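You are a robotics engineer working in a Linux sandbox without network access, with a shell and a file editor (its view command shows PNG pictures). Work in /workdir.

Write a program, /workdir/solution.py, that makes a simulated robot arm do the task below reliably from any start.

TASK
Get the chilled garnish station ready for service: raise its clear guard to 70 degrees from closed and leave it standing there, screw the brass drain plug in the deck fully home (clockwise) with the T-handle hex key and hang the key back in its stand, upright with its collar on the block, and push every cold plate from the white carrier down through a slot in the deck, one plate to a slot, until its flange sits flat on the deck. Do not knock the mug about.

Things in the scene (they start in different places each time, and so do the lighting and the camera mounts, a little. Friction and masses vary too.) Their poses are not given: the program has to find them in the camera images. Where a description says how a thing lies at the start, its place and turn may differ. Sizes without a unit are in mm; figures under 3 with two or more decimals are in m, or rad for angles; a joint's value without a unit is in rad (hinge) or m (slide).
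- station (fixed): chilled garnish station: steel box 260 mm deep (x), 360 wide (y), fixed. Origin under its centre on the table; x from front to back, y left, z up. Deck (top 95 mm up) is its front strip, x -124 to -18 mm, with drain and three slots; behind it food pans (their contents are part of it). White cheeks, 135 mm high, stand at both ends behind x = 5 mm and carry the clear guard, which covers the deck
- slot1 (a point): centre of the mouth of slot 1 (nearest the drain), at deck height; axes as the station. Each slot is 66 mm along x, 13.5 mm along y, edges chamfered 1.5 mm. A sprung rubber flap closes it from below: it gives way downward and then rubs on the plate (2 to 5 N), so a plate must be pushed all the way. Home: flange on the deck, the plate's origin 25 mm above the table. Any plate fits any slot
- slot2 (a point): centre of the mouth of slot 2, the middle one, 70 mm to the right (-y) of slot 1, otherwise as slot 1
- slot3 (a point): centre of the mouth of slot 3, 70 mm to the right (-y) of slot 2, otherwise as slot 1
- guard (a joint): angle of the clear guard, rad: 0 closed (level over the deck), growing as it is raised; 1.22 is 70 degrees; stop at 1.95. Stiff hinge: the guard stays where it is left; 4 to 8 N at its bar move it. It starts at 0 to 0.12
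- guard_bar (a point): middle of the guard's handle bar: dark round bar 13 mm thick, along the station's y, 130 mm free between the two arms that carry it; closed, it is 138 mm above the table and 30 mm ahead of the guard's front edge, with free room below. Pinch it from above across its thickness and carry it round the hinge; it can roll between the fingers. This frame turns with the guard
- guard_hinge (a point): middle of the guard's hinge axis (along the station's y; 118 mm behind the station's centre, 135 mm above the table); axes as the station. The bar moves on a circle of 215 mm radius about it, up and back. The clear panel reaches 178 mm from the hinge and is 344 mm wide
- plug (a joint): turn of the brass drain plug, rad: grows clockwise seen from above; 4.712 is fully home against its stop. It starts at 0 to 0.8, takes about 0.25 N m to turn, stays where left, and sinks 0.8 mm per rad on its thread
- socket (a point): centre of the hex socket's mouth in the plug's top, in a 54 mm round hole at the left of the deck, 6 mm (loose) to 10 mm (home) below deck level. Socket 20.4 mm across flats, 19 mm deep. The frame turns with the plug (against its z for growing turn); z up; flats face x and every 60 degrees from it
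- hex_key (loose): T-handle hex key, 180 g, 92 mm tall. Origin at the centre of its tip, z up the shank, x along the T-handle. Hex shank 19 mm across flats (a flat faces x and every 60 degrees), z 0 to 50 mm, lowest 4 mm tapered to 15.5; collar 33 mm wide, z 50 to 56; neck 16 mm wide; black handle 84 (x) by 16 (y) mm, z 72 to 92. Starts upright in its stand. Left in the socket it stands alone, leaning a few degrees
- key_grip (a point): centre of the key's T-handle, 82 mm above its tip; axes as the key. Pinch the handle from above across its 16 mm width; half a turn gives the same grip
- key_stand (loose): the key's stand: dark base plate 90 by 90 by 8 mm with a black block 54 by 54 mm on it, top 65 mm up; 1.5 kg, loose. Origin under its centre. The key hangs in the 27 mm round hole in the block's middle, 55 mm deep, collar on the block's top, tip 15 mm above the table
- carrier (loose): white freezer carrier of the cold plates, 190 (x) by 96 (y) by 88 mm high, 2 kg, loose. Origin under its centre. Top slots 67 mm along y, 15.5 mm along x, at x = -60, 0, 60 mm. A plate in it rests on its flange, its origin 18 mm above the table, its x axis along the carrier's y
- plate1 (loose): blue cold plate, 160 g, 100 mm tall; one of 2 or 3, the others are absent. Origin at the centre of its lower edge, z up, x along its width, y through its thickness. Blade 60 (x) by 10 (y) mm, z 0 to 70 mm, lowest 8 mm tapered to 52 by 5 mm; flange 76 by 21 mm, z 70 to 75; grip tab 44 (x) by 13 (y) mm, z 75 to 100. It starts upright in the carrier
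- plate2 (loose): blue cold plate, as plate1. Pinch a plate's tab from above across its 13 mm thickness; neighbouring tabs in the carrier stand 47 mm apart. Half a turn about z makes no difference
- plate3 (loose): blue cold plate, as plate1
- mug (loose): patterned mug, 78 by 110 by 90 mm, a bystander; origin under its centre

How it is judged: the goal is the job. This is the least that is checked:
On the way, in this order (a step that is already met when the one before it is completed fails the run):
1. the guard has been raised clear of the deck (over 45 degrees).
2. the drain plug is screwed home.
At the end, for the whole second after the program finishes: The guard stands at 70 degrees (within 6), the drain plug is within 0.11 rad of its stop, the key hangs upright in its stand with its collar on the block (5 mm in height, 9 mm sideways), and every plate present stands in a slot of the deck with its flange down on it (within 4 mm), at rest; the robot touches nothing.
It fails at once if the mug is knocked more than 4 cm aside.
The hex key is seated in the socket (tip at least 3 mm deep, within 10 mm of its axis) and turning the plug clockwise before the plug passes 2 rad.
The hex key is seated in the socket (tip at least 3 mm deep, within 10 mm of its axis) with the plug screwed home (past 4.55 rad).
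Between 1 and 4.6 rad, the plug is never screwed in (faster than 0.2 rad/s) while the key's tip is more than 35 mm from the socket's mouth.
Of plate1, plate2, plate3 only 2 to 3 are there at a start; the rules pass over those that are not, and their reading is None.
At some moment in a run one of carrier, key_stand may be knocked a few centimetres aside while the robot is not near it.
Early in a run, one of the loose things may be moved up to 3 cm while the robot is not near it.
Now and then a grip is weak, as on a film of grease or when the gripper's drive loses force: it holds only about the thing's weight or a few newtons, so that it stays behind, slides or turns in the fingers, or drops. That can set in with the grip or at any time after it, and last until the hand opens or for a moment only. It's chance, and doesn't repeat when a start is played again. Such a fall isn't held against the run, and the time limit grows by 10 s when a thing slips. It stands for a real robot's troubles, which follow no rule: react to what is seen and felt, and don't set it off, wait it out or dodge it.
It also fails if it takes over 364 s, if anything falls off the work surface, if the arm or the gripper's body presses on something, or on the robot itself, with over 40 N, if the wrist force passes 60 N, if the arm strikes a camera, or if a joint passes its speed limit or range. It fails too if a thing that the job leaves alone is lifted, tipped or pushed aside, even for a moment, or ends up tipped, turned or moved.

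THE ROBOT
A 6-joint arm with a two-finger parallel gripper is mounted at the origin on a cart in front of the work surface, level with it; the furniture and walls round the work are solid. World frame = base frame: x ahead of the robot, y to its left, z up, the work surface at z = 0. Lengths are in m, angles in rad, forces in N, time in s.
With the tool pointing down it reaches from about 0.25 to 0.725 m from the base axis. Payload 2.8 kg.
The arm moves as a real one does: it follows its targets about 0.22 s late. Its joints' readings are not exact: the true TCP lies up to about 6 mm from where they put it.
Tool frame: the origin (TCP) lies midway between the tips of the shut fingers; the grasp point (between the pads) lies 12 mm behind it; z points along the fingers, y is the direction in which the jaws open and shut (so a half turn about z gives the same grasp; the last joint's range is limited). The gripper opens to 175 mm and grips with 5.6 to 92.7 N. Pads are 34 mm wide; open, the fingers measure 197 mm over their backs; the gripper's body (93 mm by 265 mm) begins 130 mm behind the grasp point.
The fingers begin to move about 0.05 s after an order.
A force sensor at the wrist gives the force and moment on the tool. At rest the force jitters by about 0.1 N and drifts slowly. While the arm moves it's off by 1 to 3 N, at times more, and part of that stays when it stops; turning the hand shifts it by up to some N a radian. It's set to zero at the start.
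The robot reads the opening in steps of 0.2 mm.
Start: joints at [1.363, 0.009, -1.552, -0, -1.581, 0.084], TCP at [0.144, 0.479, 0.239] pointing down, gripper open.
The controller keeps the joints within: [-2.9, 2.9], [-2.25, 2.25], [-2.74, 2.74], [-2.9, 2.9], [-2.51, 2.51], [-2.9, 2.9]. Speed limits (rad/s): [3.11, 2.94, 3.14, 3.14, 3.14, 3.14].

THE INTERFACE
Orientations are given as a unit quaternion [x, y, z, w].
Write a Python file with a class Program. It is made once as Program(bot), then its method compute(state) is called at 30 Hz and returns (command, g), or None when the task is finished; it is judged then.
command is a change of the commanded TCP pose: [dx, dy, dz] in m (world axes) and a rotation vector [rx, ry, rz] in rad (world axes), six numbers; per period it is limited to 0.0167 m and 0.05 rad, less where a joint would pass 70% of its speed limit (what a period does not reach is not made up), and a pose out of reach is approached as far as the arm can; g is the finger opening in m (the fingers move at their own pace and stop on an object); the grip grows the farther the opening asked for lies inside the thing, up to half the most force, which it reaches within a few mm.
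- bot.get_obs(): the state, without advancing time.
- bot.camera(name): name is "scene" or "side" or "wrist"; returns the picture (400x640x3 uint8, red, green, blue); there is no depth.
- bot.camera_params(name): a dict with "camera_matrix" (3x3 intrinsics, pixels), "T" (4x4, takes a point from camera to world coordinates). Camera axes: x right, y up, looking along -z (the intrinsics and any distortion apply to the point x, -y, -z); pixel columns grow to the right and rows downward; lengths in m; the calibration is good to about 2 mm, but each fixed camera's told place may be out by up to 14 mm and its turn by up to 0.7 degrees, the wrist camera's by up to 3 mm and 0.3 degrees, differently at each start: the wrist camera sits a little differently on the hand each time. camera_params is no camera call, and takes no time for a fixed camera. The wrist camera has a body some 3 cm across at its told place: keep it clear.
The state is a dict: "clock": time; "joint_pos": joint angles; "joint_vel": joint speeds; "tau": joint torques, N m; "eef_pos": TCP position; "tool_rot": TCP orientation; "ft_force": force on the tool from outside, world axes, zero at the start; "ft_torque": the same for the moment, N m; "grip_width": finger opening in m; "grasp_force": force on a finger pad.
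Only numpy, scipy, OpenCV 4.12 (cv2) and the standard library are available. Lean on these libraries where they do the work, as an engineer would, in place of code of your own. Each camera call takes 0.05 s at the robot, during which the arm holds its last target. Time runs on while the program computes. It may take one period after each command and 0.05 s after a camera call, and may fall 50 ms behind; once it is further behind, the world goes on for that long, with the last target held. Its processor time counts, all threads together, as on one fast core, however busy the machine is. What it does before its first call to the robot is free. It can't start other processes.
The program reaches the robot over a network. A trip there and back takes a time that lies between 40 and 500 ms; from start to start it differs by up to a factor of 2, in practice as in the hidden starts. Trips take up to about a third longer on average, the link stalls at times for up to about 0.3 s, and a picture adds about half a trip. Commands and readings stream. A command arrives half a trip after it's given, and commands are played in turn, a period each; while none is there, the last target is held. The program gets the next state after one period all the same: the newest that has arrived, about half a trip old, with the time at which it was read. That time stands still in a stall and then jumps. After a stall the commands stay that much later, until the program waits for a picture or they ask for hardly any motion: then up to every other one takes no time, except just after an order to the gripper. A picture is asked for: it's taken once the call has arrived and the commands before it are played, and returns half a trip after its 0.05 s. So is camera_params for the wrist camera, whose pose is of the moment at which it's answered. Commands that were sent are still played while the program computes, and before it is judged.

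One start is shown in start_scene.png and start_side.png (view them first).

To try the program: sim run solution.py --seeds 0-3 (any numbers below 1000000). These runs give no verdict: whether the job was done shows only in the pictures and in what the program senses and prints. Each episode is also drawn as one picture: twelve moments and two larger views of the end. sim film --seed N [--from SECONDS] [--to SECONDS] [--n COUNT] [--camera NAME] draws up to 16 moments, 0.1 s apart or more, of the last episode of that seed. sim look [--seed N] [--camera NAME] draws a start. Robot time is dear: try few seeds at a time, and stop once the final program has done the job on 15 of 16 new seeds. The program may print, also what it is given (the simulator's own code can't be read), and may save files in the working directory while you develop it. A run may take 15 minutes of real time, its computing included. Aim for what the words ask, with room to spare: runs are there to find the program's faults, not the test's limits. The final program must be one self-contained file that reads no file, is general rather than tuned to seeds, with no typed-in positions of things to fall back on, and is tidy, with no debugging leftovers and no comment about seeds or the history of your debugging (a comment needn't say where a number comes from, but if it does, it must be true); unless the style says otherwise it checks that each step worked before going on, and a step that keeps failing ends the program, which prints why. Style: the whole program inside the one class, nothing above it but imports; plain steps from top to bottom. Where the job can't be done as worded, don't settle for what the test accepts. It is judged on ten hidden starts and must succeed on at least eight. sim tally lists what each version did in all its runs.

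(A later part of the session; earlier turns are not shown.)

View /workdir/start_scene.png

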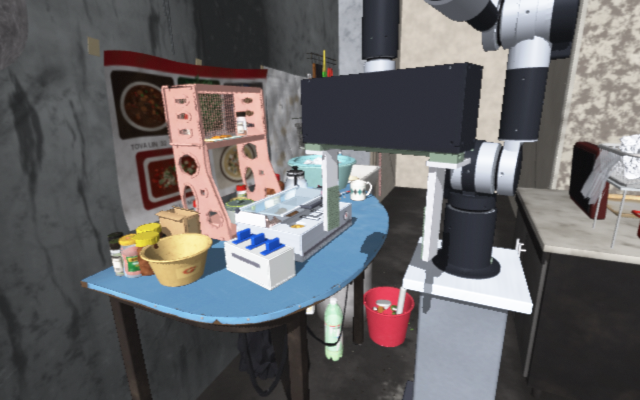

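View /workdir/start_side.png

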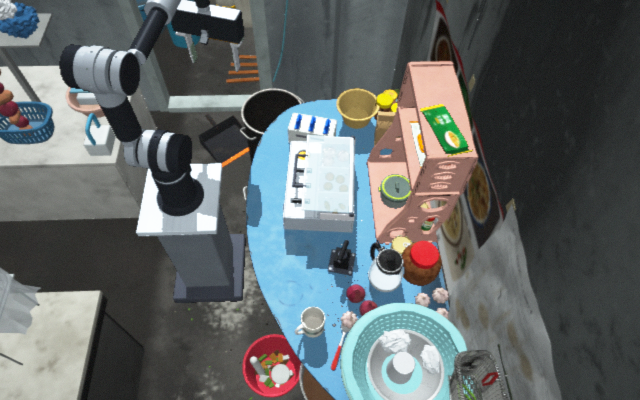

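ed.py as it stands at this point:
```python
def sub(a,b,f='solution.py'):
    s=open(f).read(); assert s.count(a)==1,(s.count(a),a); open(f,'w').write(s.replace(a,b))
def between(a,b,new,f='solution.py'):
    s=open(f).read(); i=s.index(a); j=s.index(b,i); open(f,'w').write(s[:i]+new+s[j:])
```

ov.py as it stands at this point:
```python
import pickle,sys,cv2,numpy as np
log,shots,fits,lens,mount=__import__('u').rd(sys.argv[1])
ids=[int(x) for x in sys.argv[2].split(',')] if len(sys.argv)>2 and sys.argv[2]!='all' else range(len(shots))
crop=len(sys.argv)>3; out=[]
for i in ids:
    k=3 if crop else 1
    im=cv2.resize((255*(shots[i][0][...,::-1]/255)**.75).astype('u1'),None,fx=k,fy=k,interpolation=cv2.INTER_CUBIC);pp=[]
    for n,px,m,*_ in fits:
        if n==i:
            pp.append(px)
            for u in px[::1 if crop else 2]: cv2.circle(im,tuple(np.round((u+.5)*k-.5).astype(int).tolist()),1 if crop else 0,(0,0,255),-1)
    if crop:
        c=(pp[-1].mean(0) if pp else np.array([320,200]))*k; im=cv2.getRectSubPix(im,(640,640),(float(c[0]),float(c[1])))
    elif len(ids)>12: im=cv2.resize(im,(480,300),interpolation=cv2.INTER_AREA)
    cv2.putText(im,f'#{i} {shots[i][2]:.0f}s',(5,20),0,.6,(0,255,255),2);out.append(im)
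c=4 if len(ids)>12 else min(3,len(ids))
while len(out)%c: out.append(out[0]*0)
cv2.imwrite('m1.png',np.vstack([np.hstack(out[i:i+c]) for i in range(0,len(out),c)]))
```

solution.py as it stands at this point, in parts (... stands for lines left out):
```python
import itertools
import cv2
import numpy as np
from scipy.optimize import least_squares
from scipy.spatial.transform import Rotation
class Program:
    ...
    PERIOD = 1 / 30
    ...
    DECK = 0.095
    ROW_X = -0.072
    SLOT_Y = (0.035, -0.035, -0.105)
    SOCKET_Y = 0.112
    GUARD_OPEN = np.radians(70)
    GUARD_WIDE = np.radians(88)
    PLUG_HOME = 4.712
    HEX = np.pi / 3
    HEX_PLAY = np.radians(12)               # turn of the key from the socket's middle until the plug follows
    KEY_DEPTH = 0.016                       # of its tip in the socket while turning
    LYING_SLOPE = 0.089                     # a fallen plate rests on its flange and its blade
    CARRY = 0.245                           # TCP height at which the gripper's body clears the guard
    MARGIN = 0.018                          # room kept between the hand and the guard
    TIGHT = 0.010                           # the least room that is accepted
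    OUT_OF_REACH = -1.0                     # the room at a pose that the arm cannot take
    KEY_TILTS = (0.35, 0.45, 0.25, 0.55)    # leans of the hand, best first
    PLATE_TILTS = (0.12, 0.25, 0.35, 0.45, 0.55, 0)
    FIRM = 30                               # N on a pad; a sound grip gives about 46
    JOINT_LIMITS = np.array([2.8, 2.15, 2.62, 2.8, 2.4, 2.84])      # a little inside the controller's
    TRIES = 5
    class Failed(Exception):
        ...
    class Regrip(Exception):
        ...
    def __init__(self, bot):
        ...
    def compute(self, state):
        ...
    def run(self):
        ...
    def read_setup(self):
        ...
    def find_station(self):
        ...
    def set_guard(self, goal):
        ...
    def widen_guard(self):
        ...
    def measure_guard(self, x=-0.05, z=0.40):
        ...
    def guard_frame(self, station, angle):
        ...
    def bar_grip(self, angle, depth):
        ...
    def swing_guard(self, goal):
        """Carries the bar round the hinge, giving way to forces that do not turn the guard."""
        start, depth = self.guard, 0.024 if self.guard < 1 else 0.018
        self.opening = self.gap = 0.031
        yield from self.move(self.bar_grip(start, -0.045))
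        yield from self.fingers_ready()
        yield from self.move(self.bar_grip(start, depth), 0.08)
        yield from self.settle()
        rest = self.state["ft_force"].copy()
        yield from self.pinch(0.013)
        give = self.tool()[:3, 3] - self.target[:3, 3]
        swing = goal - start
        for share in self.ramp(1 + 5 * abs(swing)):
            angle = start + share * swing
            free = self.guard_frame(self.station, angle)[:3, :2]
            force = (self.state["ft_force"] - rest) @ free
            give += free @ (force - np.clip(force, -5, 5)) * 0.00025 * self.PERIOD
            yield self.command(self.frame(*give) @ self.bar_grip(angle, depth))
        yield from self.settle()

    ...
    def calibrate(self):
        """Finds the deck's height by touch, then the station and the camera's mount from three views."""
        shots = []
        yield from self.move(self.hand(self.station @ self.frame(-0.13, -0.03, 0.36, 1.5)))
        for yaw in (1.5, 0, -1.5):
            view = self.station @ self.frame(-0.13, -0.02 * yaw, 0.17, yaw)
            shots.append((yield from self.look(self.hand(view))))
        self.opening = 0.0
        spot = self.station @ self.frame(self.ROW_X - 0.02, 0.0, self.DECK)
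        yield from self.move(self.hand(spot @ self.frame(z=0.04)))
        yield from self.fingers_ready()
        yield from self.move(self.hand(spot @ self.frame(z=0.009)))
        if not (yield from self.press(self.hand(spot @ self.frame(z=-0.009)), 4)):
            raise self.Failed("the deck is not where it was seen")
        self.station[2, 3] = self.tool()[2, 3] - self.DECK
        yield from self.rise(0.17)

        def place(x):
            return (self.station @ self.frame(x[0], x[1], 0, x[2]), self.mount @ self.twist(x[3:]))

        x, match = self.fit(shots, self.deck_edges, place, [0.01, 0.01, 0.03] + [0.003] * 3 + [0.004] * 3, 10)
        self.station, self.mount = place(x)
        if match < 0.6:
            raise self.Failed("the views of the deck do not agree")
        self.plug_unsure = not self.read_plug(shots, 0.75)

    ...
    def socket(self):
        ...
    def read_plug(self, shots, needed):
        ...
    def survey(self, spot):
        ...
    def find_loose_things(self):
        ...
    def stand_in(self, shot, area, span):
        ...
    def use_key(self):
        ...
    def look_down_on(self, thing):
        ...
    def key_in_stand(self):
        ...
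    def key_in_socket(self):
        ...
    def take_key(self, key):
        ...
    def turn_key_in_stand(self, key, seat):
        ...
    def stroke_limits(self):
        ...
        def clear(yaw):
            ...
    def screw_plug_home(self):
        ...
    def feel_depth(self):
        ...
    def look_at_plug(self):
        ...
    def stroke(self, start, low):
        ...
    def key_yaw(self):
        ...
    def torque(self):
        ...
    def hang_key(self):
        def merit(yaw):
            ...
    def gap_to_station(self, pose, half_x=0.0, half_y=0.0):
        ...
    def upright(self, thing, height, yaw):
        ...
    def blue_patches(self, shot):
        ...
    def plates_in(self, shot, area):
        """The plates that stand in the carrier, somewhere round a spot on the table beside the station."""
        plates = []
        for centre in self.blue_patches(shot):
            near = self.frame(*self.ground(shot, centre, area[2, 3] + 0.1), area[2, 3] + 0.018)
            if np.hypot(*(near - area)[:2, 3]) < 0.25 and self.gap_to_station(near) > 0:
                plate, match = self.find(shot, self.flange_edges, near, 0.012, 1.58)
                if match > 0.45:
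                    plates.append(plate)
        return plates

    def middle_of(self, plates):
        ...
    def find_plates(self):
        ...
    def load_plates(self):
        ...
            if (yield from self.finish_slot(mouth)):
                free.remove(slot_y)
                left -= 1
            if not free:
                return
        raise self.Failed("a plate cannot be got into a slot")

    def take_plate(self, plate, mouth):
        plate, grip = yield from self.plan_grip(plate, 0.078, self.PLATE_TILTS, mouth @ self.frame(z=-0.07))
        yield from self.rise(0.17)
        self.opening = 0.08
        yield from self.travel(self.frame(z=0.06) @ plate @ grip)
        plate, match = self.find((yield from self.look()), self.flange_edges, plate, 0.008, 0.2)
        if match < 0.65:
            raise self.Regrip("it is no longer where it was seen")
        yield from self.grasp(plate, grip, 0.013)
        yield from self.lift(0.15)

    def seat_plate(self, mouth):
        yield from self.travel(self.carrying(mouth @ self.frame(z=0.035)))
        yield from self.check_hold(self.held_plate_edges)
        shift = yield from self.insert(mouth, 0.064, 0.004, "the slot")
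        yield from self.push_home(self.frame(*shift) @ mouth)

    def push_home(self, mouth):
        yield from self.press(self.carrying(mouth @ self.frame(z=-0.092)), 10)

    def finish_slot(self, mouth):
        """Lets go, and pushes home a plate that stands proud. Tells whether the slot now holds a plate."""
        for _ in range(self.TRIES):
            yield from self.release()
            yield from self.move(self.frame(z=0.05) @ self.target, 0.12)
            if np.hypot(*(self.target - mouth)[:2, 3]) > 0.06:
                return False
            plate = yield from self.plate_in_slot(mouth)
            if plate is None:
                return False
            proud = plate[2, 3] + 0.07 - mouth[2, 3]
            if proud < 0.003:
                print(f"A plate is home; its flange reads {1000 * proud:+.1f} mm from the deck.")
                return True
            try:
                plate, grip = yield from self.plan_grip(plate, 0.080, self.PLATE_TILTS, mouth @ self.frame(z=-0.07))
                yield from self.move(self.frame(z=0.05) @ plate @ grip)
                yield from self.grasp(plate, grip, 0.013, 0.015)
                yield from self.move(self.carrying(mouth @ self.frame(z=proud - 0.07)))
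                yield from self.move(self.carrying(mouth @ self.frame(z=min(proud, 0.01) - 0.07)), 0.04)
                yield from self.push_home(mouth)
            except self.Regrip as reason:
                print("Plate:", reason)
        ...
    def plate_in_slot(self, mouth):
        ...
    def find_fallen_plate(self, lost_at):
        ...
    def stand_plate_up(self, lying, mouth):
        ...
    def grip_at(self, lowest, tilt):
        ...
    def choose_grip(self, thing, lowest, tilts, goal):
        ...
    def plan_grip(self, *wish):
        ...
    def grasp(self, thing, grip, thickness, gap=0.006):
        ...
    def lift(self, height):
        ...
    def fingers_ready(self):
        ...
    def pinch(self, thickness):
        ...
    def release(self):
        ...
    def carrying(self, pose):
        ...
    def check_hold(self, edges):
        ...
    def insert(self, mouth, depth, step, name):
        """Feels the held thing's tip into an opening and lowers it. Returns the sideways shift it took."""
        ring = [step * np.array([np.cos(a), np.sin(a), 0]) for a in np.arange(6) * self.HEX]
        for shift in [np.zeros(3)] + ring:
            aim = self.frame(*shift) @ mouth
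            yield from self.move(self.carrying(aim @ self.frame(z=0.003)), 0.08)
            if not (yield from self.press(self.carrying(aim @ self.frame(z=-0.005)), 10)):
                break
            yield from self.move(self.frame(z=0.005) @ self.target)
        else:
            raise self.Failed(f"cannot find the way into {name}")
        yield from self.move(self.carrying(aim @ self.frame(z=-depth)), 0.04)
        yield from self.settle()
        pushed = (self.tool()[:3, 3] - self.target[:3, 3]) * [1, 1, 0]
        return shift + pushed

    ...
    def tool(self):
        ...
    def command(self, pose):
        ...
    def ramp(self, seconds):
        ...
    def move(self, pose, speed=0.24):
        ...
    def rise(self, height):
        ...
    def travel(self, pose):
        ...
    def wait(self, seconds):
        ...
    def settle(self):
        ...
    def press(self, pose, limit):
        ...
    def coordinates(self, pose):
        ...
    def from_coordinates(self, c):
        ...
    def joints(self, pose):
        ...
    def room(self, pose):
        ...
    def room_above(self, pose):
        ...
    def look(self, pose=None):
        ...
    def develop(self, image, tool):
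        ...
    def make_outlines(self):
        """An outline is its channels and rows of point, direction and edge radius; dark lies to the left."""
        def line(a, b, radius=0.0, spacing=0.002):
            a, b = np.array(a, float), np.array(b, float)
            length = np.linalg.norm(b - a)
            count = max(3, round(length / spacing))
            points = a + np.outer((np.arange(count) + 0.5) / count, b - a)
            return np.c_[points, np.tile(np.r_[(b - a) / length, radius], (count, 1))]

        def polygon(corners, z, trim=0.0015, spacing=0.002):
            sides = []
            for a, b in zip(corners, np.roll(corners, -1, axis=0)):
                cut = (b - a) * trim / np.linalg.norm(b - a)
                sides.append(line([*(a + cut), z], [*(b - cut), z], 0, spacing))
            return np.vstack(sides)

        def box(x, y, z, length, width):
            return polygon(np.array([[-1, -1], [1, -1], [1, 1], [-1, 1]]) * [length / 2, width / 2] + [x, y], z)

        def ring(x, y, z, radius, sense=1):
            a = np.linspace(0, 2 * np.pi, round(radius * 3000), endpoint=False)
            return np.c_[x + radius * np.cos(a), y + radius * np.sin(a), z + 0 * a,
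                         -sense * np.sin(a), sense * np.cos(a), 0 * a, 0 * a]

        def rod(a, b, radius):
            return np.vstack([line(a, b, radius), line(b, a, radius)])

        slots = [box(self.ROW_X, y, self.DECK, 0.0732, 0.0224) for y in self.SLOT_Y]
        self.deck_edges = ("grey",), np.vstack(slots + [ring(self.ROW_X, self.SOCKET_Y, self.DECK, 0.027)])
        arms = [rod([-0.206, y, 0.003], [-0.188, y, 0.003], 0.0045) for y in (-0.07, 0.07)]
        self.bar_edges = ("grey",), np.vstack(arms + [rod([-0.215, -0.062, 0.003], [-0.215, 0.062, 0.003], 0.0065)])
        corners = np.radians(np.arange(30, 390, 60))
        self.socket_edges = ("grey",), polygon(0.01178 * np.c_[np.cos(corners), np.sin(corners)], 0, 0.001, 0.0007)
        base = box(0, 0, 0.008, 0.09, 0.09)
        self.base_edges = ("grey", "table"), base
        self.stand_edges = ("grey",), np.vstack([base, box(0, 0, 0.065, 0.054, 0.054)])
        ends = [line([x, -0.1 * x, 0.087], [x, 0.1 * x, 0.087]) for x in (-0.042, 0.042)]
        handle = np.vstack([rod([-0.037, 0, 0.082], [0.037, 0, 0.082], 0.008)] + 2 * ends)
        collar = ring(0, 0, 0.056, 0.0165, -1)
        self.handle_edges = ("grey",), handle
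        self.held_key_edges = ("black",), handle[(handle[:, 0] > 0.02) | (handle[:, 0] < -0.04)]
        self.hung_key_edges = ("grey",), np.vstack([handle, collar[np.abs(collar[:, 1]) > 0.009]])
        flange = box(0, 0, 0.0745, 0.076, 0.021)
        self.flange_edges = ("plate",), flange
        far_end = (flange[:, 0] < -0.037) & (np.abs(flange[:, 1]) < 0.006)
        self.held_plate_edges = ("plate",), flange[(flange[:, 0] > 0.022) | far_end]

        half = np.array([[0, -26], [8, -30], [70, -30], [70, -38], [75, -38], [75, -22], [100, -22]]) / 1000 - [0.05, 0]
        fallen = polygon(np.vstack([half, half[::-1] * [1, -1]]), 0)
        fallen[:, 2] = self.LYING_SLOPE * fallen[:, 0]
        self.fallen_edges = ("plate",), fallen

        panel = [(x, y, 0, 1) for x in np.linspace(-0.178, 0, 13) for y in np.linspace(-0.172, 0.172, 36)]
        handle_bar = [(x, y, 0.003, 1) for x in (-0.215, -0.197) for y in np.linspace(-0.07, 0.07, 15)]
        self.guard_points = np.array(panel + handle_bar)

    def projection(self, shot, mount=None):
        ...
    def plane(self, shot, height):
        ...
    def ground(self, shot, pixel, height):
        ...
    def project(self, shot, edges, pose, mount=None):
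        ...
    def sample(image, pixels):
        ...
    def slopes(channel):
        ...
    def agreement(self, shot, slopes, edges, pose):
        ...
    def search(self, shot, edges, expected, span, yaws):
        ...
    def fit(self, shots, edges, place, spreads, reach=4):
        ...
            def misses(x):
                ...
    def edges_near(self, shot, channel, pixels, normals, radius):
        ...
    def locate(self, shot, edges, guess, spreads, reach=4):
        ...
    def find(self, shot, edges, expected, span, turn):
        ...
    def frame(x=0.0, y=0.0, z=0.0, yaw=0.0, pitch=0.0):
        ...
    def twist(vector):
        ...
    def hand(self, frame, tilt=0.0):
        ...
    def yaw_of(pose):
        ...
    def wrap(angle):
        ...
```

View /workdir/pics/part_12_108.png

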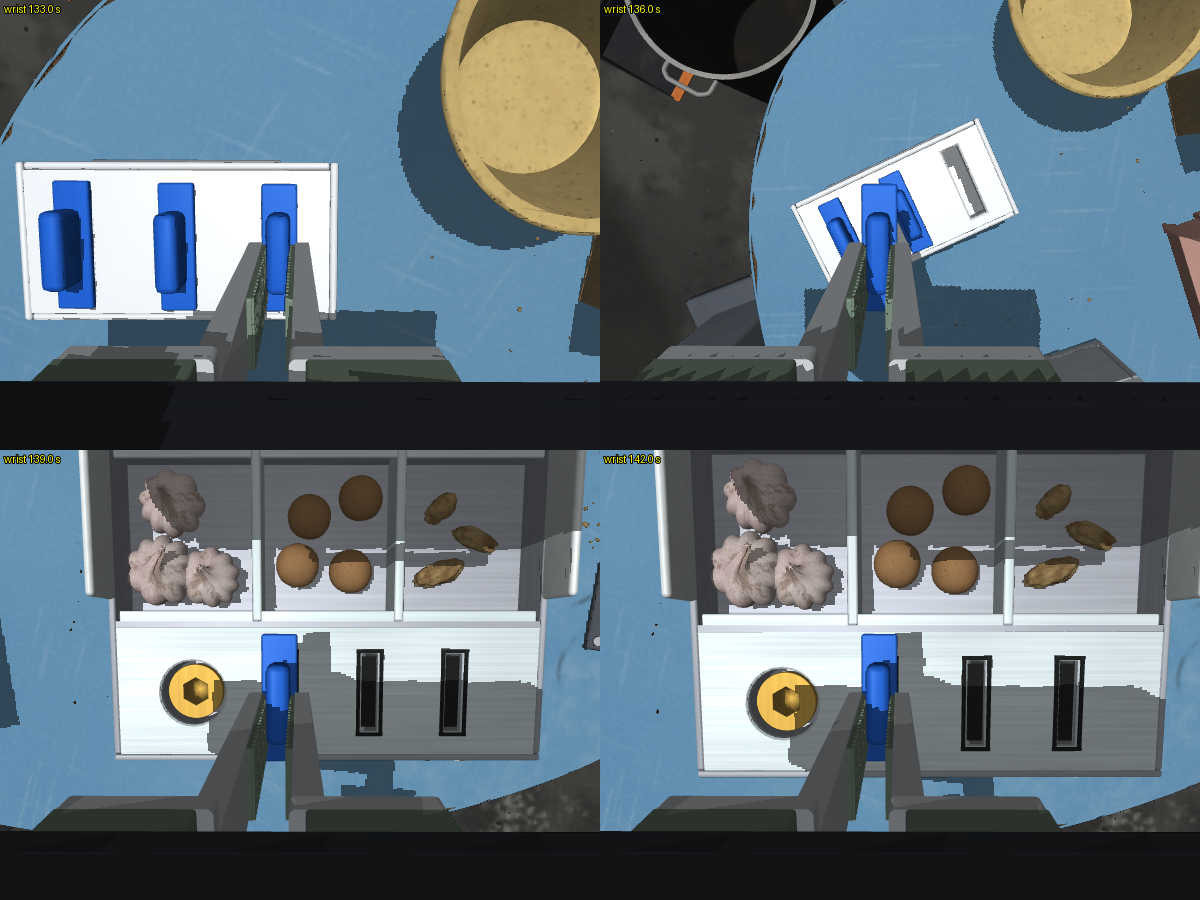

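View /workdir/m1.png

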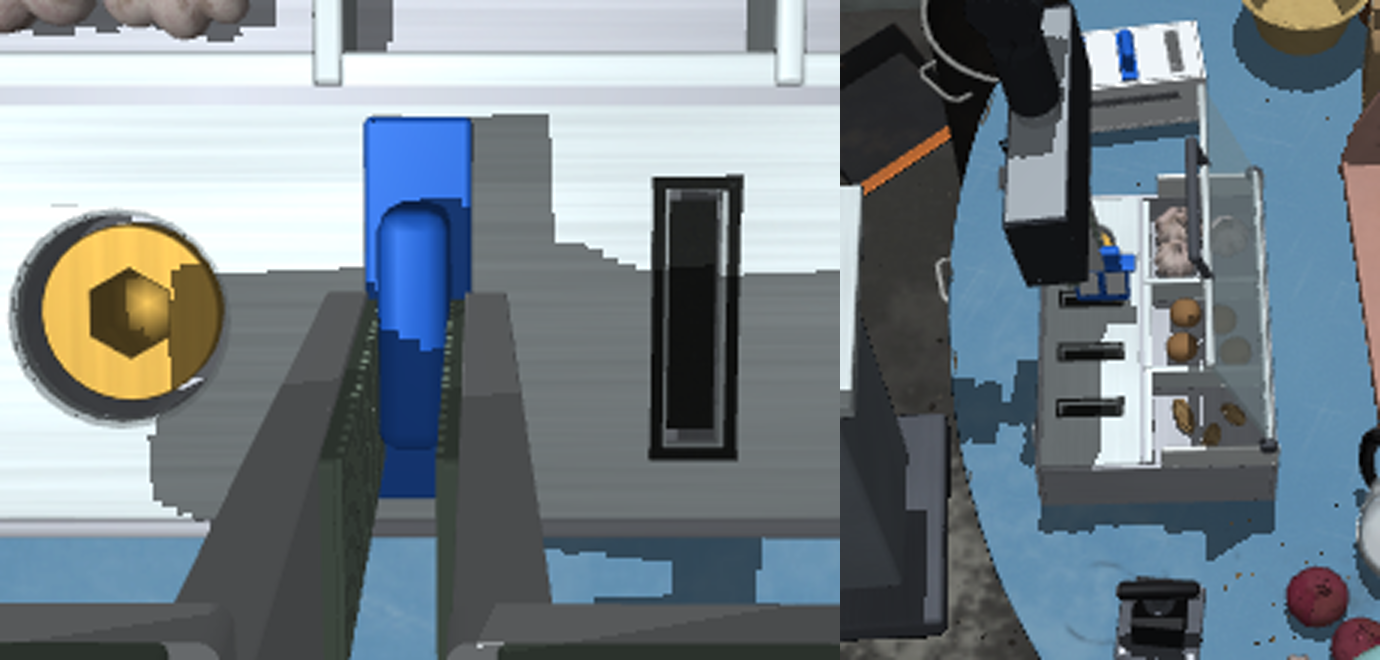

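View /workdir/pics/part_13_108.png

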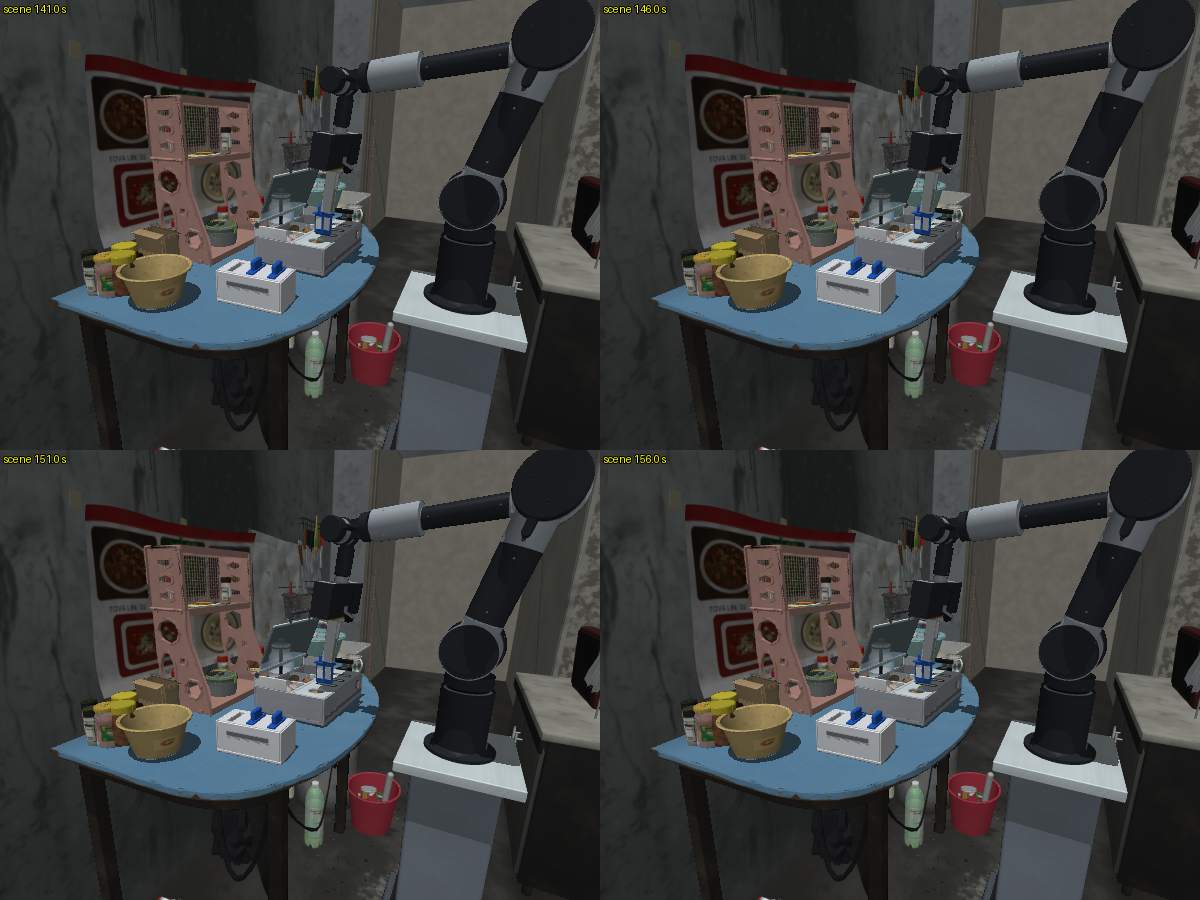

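```bash
cd /workdir && cat > probe_tail.py <<'EOF'
Dev=Program
class Program(Dev):
    def run(s):
        s.read_setup()
        yield from s.find_station()
        s.station = yield from s.measure_guard(-0.17, 0.24)
        yield from s.set_guard(s.GUARD_OPEN)
        yield from s.calibrate()
        yield from s.find_loose_things()
        s.note('station',s.station,'stand',s.stand); s.note('plates',*s.plates); old=list(s.plates)
        yield from s.look_down_on(s.stand)
        yield from s.wait(12)
        yield from s.find_plates()
        s.note('plates now',*s.plates)
        m=s.station@s.frame(s.ROW_X,s.SLOT_Y[0],s.DECK)
        c=s.choose_grip(old[0],0.078,s.PLATE_TILTS,m@s.frame(z=-.07))
        if c:
            s.opening=.08
            yield from s.travel(s.frame(z=.06)@c[0]@c[1])
            sh=yield from s.look()
            for span in (.008,.025): s.note(span,*s.find(sh,s.flange_edges,c[0],span,.2))
        else:
            yield from s.look_down_on(old[0])
EOF
cat solution.py devtail.py probe_tail.py > probe3.py; sim run probe3.py --seeds 108,111; cat mc2.py 2>/dev/null | head -40
```

```text
seed 108: ran (65.93 s, 1.05 s of it while the program computed)
  peaks (forces smoothed over 0.04 s; joint_speed as a share of its limit): {'wrist_N': 23.47, 'joint_speed': 0.44}
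  printed:
    log d/r_9621.pkl trip 0.217
    The guard stands at 69.2 degrees.
    41.5 #7 station [504.3 -129.5 -2.8 yaw -2.5 tilt 0.0] stand [490.2 -445.7 -2.8 yaw -9.5 tilt 0.0]
    41.5 #7 plates [546.2 249.7 15.2 yaw -85.9 tilt 0.0] [486.5 246.1 15.2 yaw -85.8 tilt 0.0] [425.9 243.1 15.2 yaw -85.9 tilt 0.0]
    60.5 #9 plates now [549.9 270.9 15.2 yaw -85.8 tilt 0.0] [490.2 267.4 15.2 yaw -85.9 tilt 0.0] [429.8 264.4 15.2 yaw -86.0 tilt 0.0]
    64.5 #10 0.008 [551.5 258.4 15.2 yaw 94.2 tilt 0.0] 0.667
    64.5 #10 0.025 [550.6 271.1 15.2 yaw 94.1 tilt 0.0] 1.000
    cpu 4.6
seed 111: ran (69.62 s, 1.13 s of it while the program computed)
  peaks (forces smoothed over 0.04 s; joint_speed as a share of its limit): {'wrist_N': 21.92, 'joint_speed': 0.42}
  printed:
    log d/r_9559.pkl trip 0.325
    The guard stands at 70.2 degrees.
    46.6 #8 station [500.6 -126.6 -2.8 yaw 6.4 tilt 0.0] stand [478.4 -386.0 -2.8 yaw 48.4 tilt 0.0]
    46.6 #8 plates [573.1 124.8 15.2 yaw 25.8 tilt 0.0] [547.4 178.4 15.2 yaw 25.6 tilt 0.0]
    65.7 #10 plates now [573.0 125.0 15.2 yaw 25.8 tilt 0.0] [547.2 178.5 15.2 yaw 25.7 tilt 0.0]
    cpu 5.0
seed 108 drawn, picture: /workdir/pics/film_42_108.png
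seed 111 drawn, picture: /workdir/pics/film_42_111.png
2 run
from u import *
import solution,collections
p=solution.Program(None);L,S,F,p.lens,p.mount=rd('9595');p.socket_offset=np.zeros(3);p.plug=.4
rng=np.random.default_rng(0);C=collections.Counter()
def ok(name,*a):
    for g in (1.22,1.45,1.55):
        p.guard=g
        try:
            k,gr=p.choose_grip(*a)
            if p.room_above(k@gr)>.009: C[name,g]+=1;return
        except p.Failed: pass
    C[name,'bad']+=1;r=np.linalg.inv(p.station)@a[0];print(name,np.r_[r[:2,3]*1e3,np.degrees(p.yaw_of(r))%180,np.hypot(*a[0][:2,3])*1e3].round())
for i in range(600):
    p.station=p.frame(rng.uniform(.5,.61),rng.uniform(-.11,.07),-.003,rng.uniform(-.15,.15))
    side=rng.choice([-1,1]);o=p.frame(rng.uniform(.41,.65),rng.uniform(.2,.40) if side>0 else -rng.uniform(.26,.43),-.003,rng.uniform(-3.14,3.14))
    if p.gap_to_station(o)>.05 and np.hypot(*o[:2,3])<.725: ok('key',o@p.frame(z=.015),.063,(.35,.45,.25,.55),p.seats())
    P3=[o@p.frame(x,0,.018,np.pi/2) for x in(-.06,.06)]
    if max(np.hypot(*x[:2,3]) for x in P3)<.725 and min(p.gap_to_station(o@p.frame(a,b)) for a in(-.095,.095) for b in (-.048,.048))>.01:
        for pl in P3: ok('plate',pl,.078,(.12,.25,.35,.45,.55,.7,0),[p.slot(.035)@p.frame(z=-.07)])
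print(sorted(C.items(),key=str))
```

```bash
cd /workdir && cp solution.py v10.py && cat > t.py <<'EOF'
from ed import *
between('    def take_plate(self','    def seat_plate','''    def take_plate(self, plate, mouth):
        wish = (0.078, self.PLATE_TILTS, mouth @ self.frame(z=-0.07))
        if not self.choose_grip(plate, *wish):
            yield from self.move_plate_in_carrier(plate, wish)
        plate, grip = yield from self.plan_grip(plate, *wish)
        yield from self.pinch_tab(plate, grip, 0.013)
        yield from self.lift(0.15)

    def move_plate_in_carrier(self, plate, wish):
        """Pinches the tab by its ends and moves the plate to where the usual grip has room, if that can be done."""
        shot = yield from self.survey(plate)
        for along in (0.12, -0.12, 0.06, -0.06):
            def room(grip):
                return min(self.room_above(pose @ grip) for pose in (plate, plate @ self.frame(y=along)))

            to_mouth = self.frame(0, along, 0.07)
            _, empty = self.find(shot, self.empty_slot_edges, plate @ to_mouth, 0.003, 0.04)
            grip = max((self.frame(yaw=yaw) @ self.grip_at(0.078, tilt)
                        for tilt in self.PLATE_TILTS for yaw in (np.pi / 2, -np.pi / 2)), key=room)
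            if empty > 0.6 and room(grip) > self.TIGHT and self.choose_grip(plate @ self.frame(y=along), *wish):
                mouth = (yield from self.pinch_tab(plate, grip, 0.044)) @ to_mouth
                yield from self.lift(0.09)
                yield from self.move(self.carrying(mouth @ self.frame(z=0.02)))
                yield from self.set_plate_in(mouth)
                raise self.Regrip("moved in the carrier to make room for the hand")

    def pinch_tab(self, plate, grip, thickness):
        """Takes a close look at a plate in the carrier and pinches it. Returns its pose."""
        yield from self.rise(0.17)
        self.opening = thickness + 0.067
        yield from self.travel(self.frame(z=0.06) @ plate @ grip)
        seen, match = self.find((yield from self.look()), self.flange_edges, plate, 0.025, 0.2)
        if match < 0.65 or np.hypot(*(seen - plate)[:2, 3]) > 0.008:
            raise self.Regrip("it is no longer where it was seen")
        yield from self.grasp(seen, grip, thickness)
        return seen

''')
sub('''        yield from self.check_hold(self.held_plate_edges)
        shift = yield from self.insert(mouth, 0.064, 0.004, "the slot")
''','''        yield from self.check_hold(self.held_plate_edges)
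        yield from self.set_plate_in(mouth)

    def set_plate_in(self, mouth):
        shift = yield from self.insert(mouth, 0.064, 0.004, "the slot")
''')
sub('''        """The plates that stand in the carrier, somewhere round a spot on the table beside the station."""''',
'''        """The plates that stand in the carrier round a spot beside the station, the outermost first."""''')
sub('''                    plates.append(plate)
        return plates
''','''                    plates.append(plate)
        return sorted(plates, key=self.gap_to_station, reverse=True)
''')
sub('''        self.flange_edges = ("plate",), flange
''','''        self.flange_edges = ("plate",), flange
        self.empty_slot_edges = ("grey",), box(0, 0, 0, 0.067, 0.0155)
''')
sub('''        ring = [step * np.array([np.cos(a), np.sin(a), 0]) for a in np.arange(6) * self.HEX]
        for shift in [np.zeros(3)] + ring:''','''        ring = np.array([[np.cos(a), np.sin(a), 0] for a in np.array([0, 3, 1, 4, 2, 5]) * self.HEX])
        for shift in (np.zeros(3), *step * ring, *2.5 * step * ring):''')
EOF
python t.py; cat u.py; cat > chk.py <<'EOF'
from u import *
import solution,cv2,glob
np.set_printoptions(precision=3,suppress=True)
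for id in ('9559','9621','9595','9577','9584','9594','9599','9606','9620','9626','9632'):
    p=solution.Program(None);L,S,F,p.lens,p.mount=rd(id)
    st=[f[3] for f in F if f[0]==3 or f[0]==4]
    p.station=st[-1]
    for i,(im,tool,t,m) in enumerate(S):
        if abs(tool[2,3]-.36)>.01 or i<5: continue
        sh=p.develop(im,tool);a=p.frame(tool[0,3]+.03,tool[1,3],p.station[2,3])
        for pl in p.plates_in(sh,a)[-1:]:
            print(id,i,[round(p.find(sh,p.empty_slot_edges,pl@p.frame(0,y,.07),.003,.04)[1],2) for y in (.12,.06,-.06,-.12)],'n',len(p.plates_in(sh,a)))
EOF
python chk.py
```

```text
import pickle,cv2,numpy as np
from scipy.spatial.transform import Rotation as Rot
np.set_printoptions(precision=4,suppress=True,linewidth=170)
def P(c):
    return c['camera_matrix']@np.diag([1,-1,-1.])@np.linalg.inv(c['T'])[:3]
def proj(c,X):
    X=np.atleast_2d(X);h=np.c_[X,np.ones(len(X))]@P(c).T;return h[:,:2]/h[:,2:]
def back(c,uv,z):
    H=P(c)@np.array([[1,0,0],[0,1,0],[0,0,z],[0,0,1]]);h=np.linalg.solve(H,np.r_[uv,1]);return h[:2]/h[2]
def ortho(im,c,z,ctr,yaw,size,res):
    w,h=int(size[0]/res),int(size[1]/res);co,s=np.cos(yaw),np.sin(yaw)
    A=np.array([[co,-s,ctr[0]],[s,co,ctr[1]],[0,0,z],[0,0,1]])@np.array([[res,0,-res*w/2],[0,-res,res*h/2],[0,0,1]])
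    return cv2.warpPerspective(im,P(c)@A,(w,h),flags=cv2.INTER_CUBIC|cv2.WARP_INVERSE_MAP)
def tri(obs):
    A=[]
    for c,uv in obs:
        p=P(c);A+=[uv[0]*p[2]-p[0],uv[1]*p[2]-p[1]]
    v=np.linalg.svd(np.array(A))[2][-1];return v[:3]/v[3]

def rd(n):
    f=open(n if '/' in n else f'd/r_{n}.pkl','rb');L,S,F=[],[],[]
    while True:
        try: a,b,c,lens,mount=pickle.load(f)
        except Exception: return L,S,F,lens,mount
        L+=a;S+=b;F+=c
9584 6 [np.float64(0.07), np.float64(0.12), np.float64(0.34), np.float64(0.25)] n 1
9594 6 [np.float64(0.21), np.float64(0.46), np.float64(0.12), np.float64(0.03)] n 1
9632 6 [np.float64(0.13), np.float64(0.25), np.float64(0.42), np.float64(0.0)] n 1
```

```bash
cd /workdir && sed -i 's/p.station=st\[-1\]/p.station=st[0]/; s/round(p.find\(.*\),2) for/float(round(p.find\1,2)) for/' chk.py && python chk.py; python ov.py 9559 6,7,9,10
```

```text
9559 6 [1.0, 0.51, 0.16, 0.0] n 2
9559 7 [1.0, 0.51, 0.25, 0.05] n 2
9559 10 [1.0, 0.53, 0.21, 0.09] n 2
9621 6 [0.67, 0.78, 0.0, 0.16] n 3
9621 9 [0.78, 0.58, 0.0, 0.42] n 3
9595 6 [0.45, 0.55, 0.11, 0.42] n 2
9595 7 [0.64, 0.61, 0.08, 0.07] n 2
9577 6 [0.8, 0.53, 0.04, 0.09] n 3
9577 26 [0.61, 0.58, 0.09, 0.09] n 1
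9584 6 [0.82, 0.82, 0.0, 0.0] n 3
9594 6 [0.66, 0.5, 0.08, 0.07] n 3
9594 21 [0.41, 0.8, 1.0, 0.07] n 2
9594 22 [0.04, 0.55, 1.0, 0.09] n 2
9599 6 [0.87, 0.88, 0.21, 0.22] n 3
9606 6 [0.49, 0.79, 0.05, 0.49] n 3
9620 7 [0.24, 0.0, 0.55, 0.79] n 3
9626 7 [0.09, 0.46, 0.76, 0.71] n 3
9626 27 [0.09, 0.49, 0.62, 0.71] n 1
9632 6 [0.57, 0.8, 0.42, 0.0] n 3
9632 22 [0.42, 0.08, 0.54, 0.03] n 2
9632 24 [0.42, 0.08, 0.39, 0.05] n 2
9632 26 [0.42, 0.08, 0.38, 0.04] n 2
9632 28 [0.42, 0.08, 0.38, 0.07] n 2
9632 30 [0.42, 0.08, 0.38, 0.07] n 2
9632 32 [0.42, 0.08, 0.38, 0.08] n 2
```

```bash
cd /workdir && cat > chk.py <<'EOF'
from u import *
import solution,cv2,glob
out=[]
for id in ('9559','9621','9595','9577','9584','9594','9599','9606','9620','9626','9632'):
    p=solution.Program(None);L,S,F,p.lens,p.mount=rd(id)
    p.station=[f[3] for f in F if f[0]==3][0]
    for i,(im,tool,t,m) in enumerate(S):
        if abs(tool[2,3]-.36)>.01 or i<5 or i>27: continue
        sh=p.develop(im,tool);a=p.frame(tool[0,3]+.03,tool[1,3],p.station[2,3])
        for pl in p.plates_in(sh,a)[-1:]:
            r=[]
            for y in (.12,.06,-.06,-.12):
                px=p.project(sh,p.empty_slot_edges,pl@p.frame(0,y,.07))[0]
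                v=p.sample(sh['table'],px[None])[0]
                r.append('%.2f/%3.0f/%3.0f'%(p.find(sh,p.empty_slot_edges,pl@p.frame(0,y,.07),.003,.04)[1],np.median(v),v.max()))
            print(id,i,r)
            c=p.project(sh,p.flange_edges,pl)[0].mean(0);o=cv2.getRectSubPix(np.ascontiguousarray(im[...,::-1]),(240,240),tuple(map(float,c)));cv2.putText(o,f'{id} {i}',(3,15),0,.5,(0,0,255));out.append(o)
while len(out)%6: out.append(out[0]*0)
cv2.imwrite('m1.png',np.vstack([np.hstack(out[i:i+6]) for i in range(0,len(out),6)]))
EOF
python chk.py
```

View /workdir/m1.png

```text
9559 6 ['1.00/ 58/ 59', '0.51/105/113', '0.16/ 61/ 84', '0.00/ 83/ 84']
9559 7 ['1.00/ 58/ 58', '0.51/110/118', '0.25/ 81/ 85', '0.05/ 83/ 85']
9559 10 ['1.00/ 58/ 58', '0.53/110/118', '0.21/ 81/ 85', '0.09/ 83/ 85']
9621 6 ['0.67/108/112', '0.78/104/107', '0.00/ 90/ 91', '0.16/ 77/ 79']
9621 9 ['0.78/107/112', '0.58/103/106', '0.00/ 90/ 91', '0.42/ 63/ 91']
9595 6 ['0.45/120/122', '0.55/ 60/ 61', '0.11/ 92/ 93', '0.42/ 78/ 93']
9595 7 ['0.64/121/128', '0.61/ 60/ 61', '0.08/ 91/ 93', '0.07/ 93/ 94']
9577 6 ['0.80/130/137', '0.53/128/137', '0.04/ 92/ 94', '0.09/ 65/ 91']
9577 26 ['0.61/ 60/ 61', '0.58/ 61/ 61', '0.09/ 92/ 94', '0.09/ 53/ 90']
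9584 6 ['0.82/129/137', '0.82/127/141', '0.00/ 93/ 93', '0.00/ 93/ 94']
9594 6 ['0.66/112/116', '0.50/110/112', '0.08/ 85/ 86', '0.07/ 44/ 86']
9594 21 ['0.41/ 88/ 89', '0.80/122/128', '1.00/ 58/ 59', '0.07/ 85/ 86']
9594 22 ['0.04/ 89/ 89', '0.55/116/124', '1.00/ 58/ 59', '0.09/ 84/ 86']
9599 6 ['0.87/129/136', '0.88/123/139', '0.21/ 89/ 90', '0.22/ 58/ 58']
9606 6 ['0.49/115/132', '0.79/112/135', '0.05/ 90/ 91', '0.49/ 89/ 91']
9620 7 ['0.24/ 61/ 62', '0.00/ 87/ 90', '0.55/120/135', '0.79/120/127']
9626 7 ['0.09/ 61/ 89', '0.46/ 83/ 90', '0.76/110/114', '0.71/110/114']
9626 27 ['0.09/ 59/ 88', '0.49/ 84/ 90', '0.62/ 61/ 62', '0.71/ 61/ 63']
9632 6 ['0.57/125/137', '0.80/129/138', '0.42/ 90/ 93', '0.00/ 66/ 67']
9632 22 ['0.42/ 90/ 91', '0.08/ 60/ 61', '0.54/ 90/ 91', '0.03/ 62/ 63']
9632 24 ['0.42/ 91/ 91', '0.08/ 60/ 61', '0.39/ 91/ 92', '0.05/ 62/ 63']
9632 26 ['0.42/ 91/ 92', '0.08/ 60/ 61', '0.38/ 91/ 92', '0.04/ 62/ 63']
```

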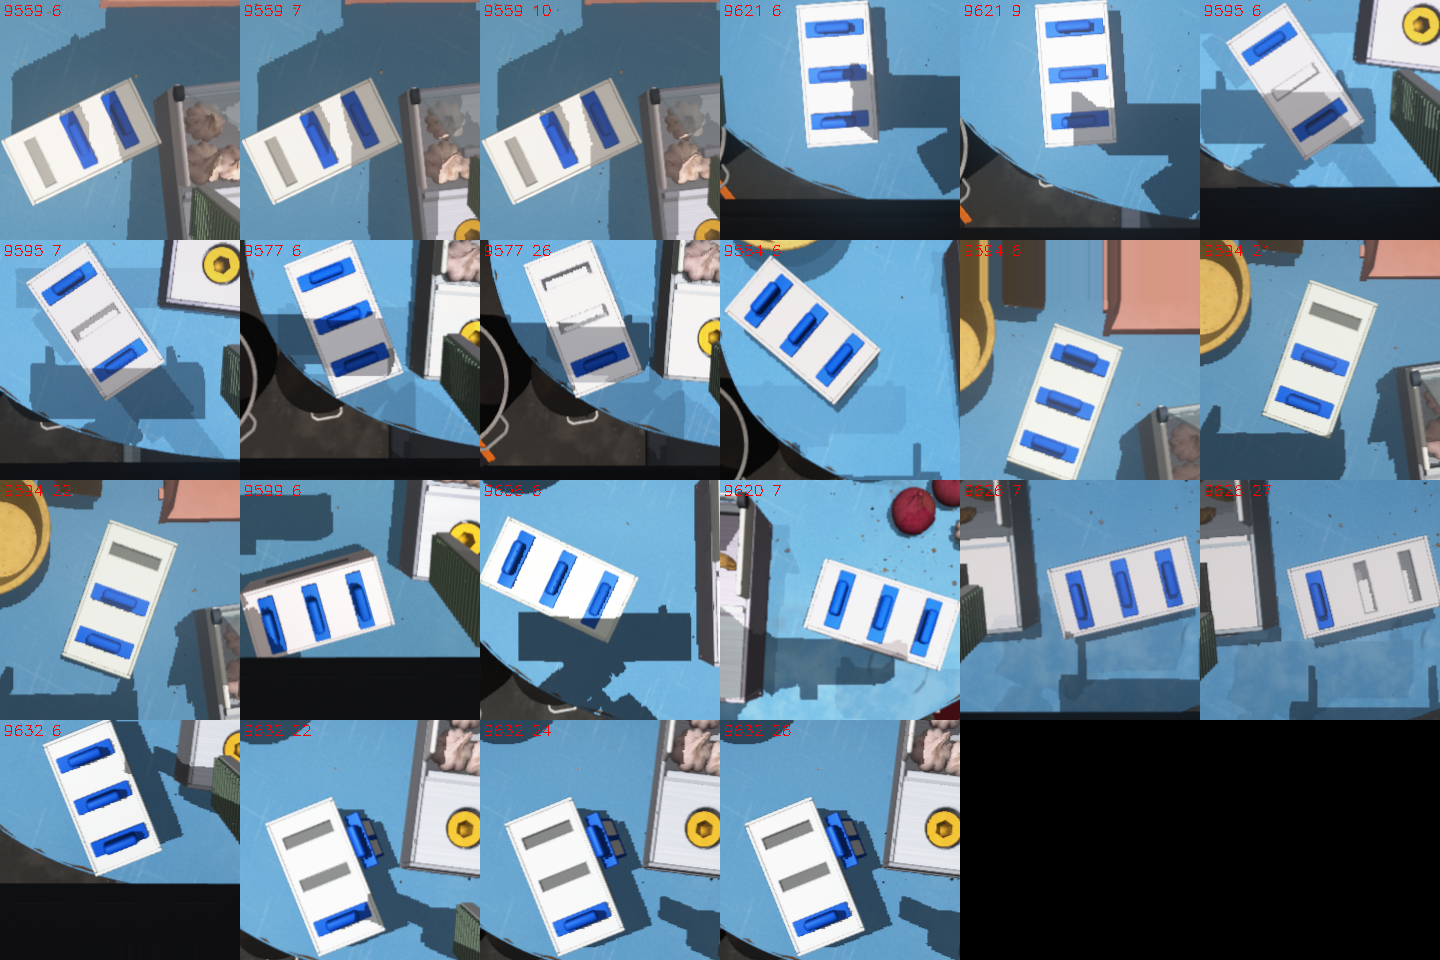

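```bash
cd /workdir && cat > t.py <<'EOF'
from ed import *
between('    def move_plate_in_carrier','    def pinch_tab','''    def move_plate_in_carrier(self, plate, wish):
        """Pinches the tab by its ends and moves the plate to where the usual grip has room, if that can be done."""
        shot = yield from self.survey(plate)
        shifts = [along for along in (0.12, -0.12, 0.06, -0.06)
                  if self.slot_is_empty(shot, plate @ self.frame(0, along, 0.07))
                  and self.choose_grip(plate @ self.frame(y=along), *wish)]
        for needed, along, tilt, side in itertools.product(
                (self.MARGIN, self.TIGHT), shifts, self.PLATE_TILTS, (1, -1)):
            grip = self.frame(yaw=side * np.pi / 2) @ self.grip_at(0.078, tilt)
            if all(self.room_above(plate @ self.frame(y=y) @ grip) >= needed for y in (0, along)):
                mouth = (yield from self.pinch_tab(plate, grip, 0.044)) @ self.frame(0, along, 0.07)
                yield from self.lift(0.09)
                yield from self.move(self.carrying(mouth @ self.frame(z=0.02)))
                yield from self.set_plate_in(mouth)
                raise self.Regrip("moved in the carrier to make room for the hand")

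    def slot_is_empty(self, shot, mouth):
        """Whether a slot of the carrier is seen at a pose, with neither the blue of a plate nor that of the table."""
        _, match = self.find(shot, self.empty_slot_edges, mouth, 0.003, 0.04)
        pixels, _ = self.project(shot, self.empty_slot_edges, mouth)
        return match > 0.4 and self.sample(shot["table"], pixels[None]).max() < 70

''')
EOF
python t.py; cat > mc4.py <<'EOF'
from u import *
import solution,collections,sys
p=solution.Program(None);L,S,F,p.lens,p.mount=rd('9595');p.trip=.2
def nothing(*a,**k):
    return False
    yield
for n in ('settle','wait','fingers_ready','pinch','look','check_hold'): setattr(p,n,nothing)
def press(pose,l):
    yield from p.move(pose,.05); return False
p.press=press;p.find=lambda sh,e,x,*a:(x,1)
def widen():
    p.guard=p.GUARD_WIDE;ev.append('wide');p.target=p.hand(p.station@p.frame(-.05,-.07,.4,np.pi/2))
    return
    yield
p.widen_guard=widen
p.state=dict(grip_width=0,grasp_force=46,ft_force=np.zeros(3));p.tool=lambda:p.target
def follow(g,name):
    r=1;lim=-9;pq=p.joints(p.target);sp=0;res='done'
    try:
        for i,c in enumerate(g):
            if i%3==0:
                q=p.joints(p.target);lim=max(lim,(abs(q)-p.JOINT_LIMITS).max(),.1+q[2])
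                J=p.JOINT_LIMITS;p.JOINT_LIMITS=J+9;x=p.room(p.target);r=min(r,x if x>-1 else 1);p.JOINT_LIMITS=J
    except (p.Regrip,p.Failed) as e: res=str(e)[:12]
    if r<.006 or lim>.04: print(name,np.round([r,lim],3),info);ev.append('BAD')
    return res
rng=np.random.default_rng(int(sys.argv[1]));C=collections.Counter()
for i in range(900):
    p.guard=1.22;ev=[]
    p.station=p.frame(rng.uniform(.49,.61),rng.uniform(-.14,.07),-.003,rng.uniform(-.15,.15))
    side=rng.choice([-1,1]);o=p.frame(rng.uniform(.41,.65),rng.uniform(.15,.40) if side>0 else -rng.uniform(.26,.45),-.003,rng.uniform(-3.14,3.14))
    if p.gap_to_station(o,.095,.048)<.008 or p.gap_to_station(o)<.06: continue
    P3=[o@p.frame(x,0,.018,np.pi/2) for x in(-.06,0,.06)]
    if max(np.hypot(*x[:2,3]) for x in P3)>.72: continue
    r=np.linalg.inv(p.station)@o;info=np.r_[p.station[:2,3]*1e3,r[:2,3]*1e3,np.degrees(p.yaw_of(r))].round()
    full=[0,1,2]
    if rng.random()<.5: full.pop(rng.integers(3))
    p.slot_is_empty=lambda sh,m:any(np.hypot(*(m-P3[k])[:2,3])<.01 for k in range(3) if k not in full)
    ys=list(p.SLOT_Y);p.target=p.hand(p.station@p.frame(-.15,0,.21))
    if all(p.choose_grip(P3[k],.078,p.PLATE_TILTS,p.station@p.frame(p.ROW_X,y,.025)) for k in full for y in ys) and i%6: C[()]+=1;continue
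    while full:
        k=max(full,key=lambda k:p.gap_to_station(P3[k]));m=p.station@p.frame(p.ROW_X,ys[0],.095)
        res=follow(p.take_plate(P3[k],m),'take');p.pinched=None
        if res.startswith('moved'):
            ev.append('moved');full.remove(k);h=p.target@p.in_hand;full.append(min(range(3),key=lambda k:np.hypot(*(h-P3[k])[:2,3])))
            follow(p.move(p.frame(z=.05)@p.target),'up');follow(p.survey(o),'survey')
            if len(ev)>5: break
        elif res=='done':
            follow(p.seat_plate(m),'seat');full.remove(k);ys.pop(0);p.target=p.hand(m@p.frame(-.075,0,.115))
        else: ev.append(res);print(res,info);break
    C[tuple(ev)]+=1
print(C)
EOF
time python mc4.py 0
```

```text
Counter({(): 408, ('moved',): 14, ('moved', 'moved'): 1})

real	3m5.517s
user	3m5.769s
sys	0m0.293s
```

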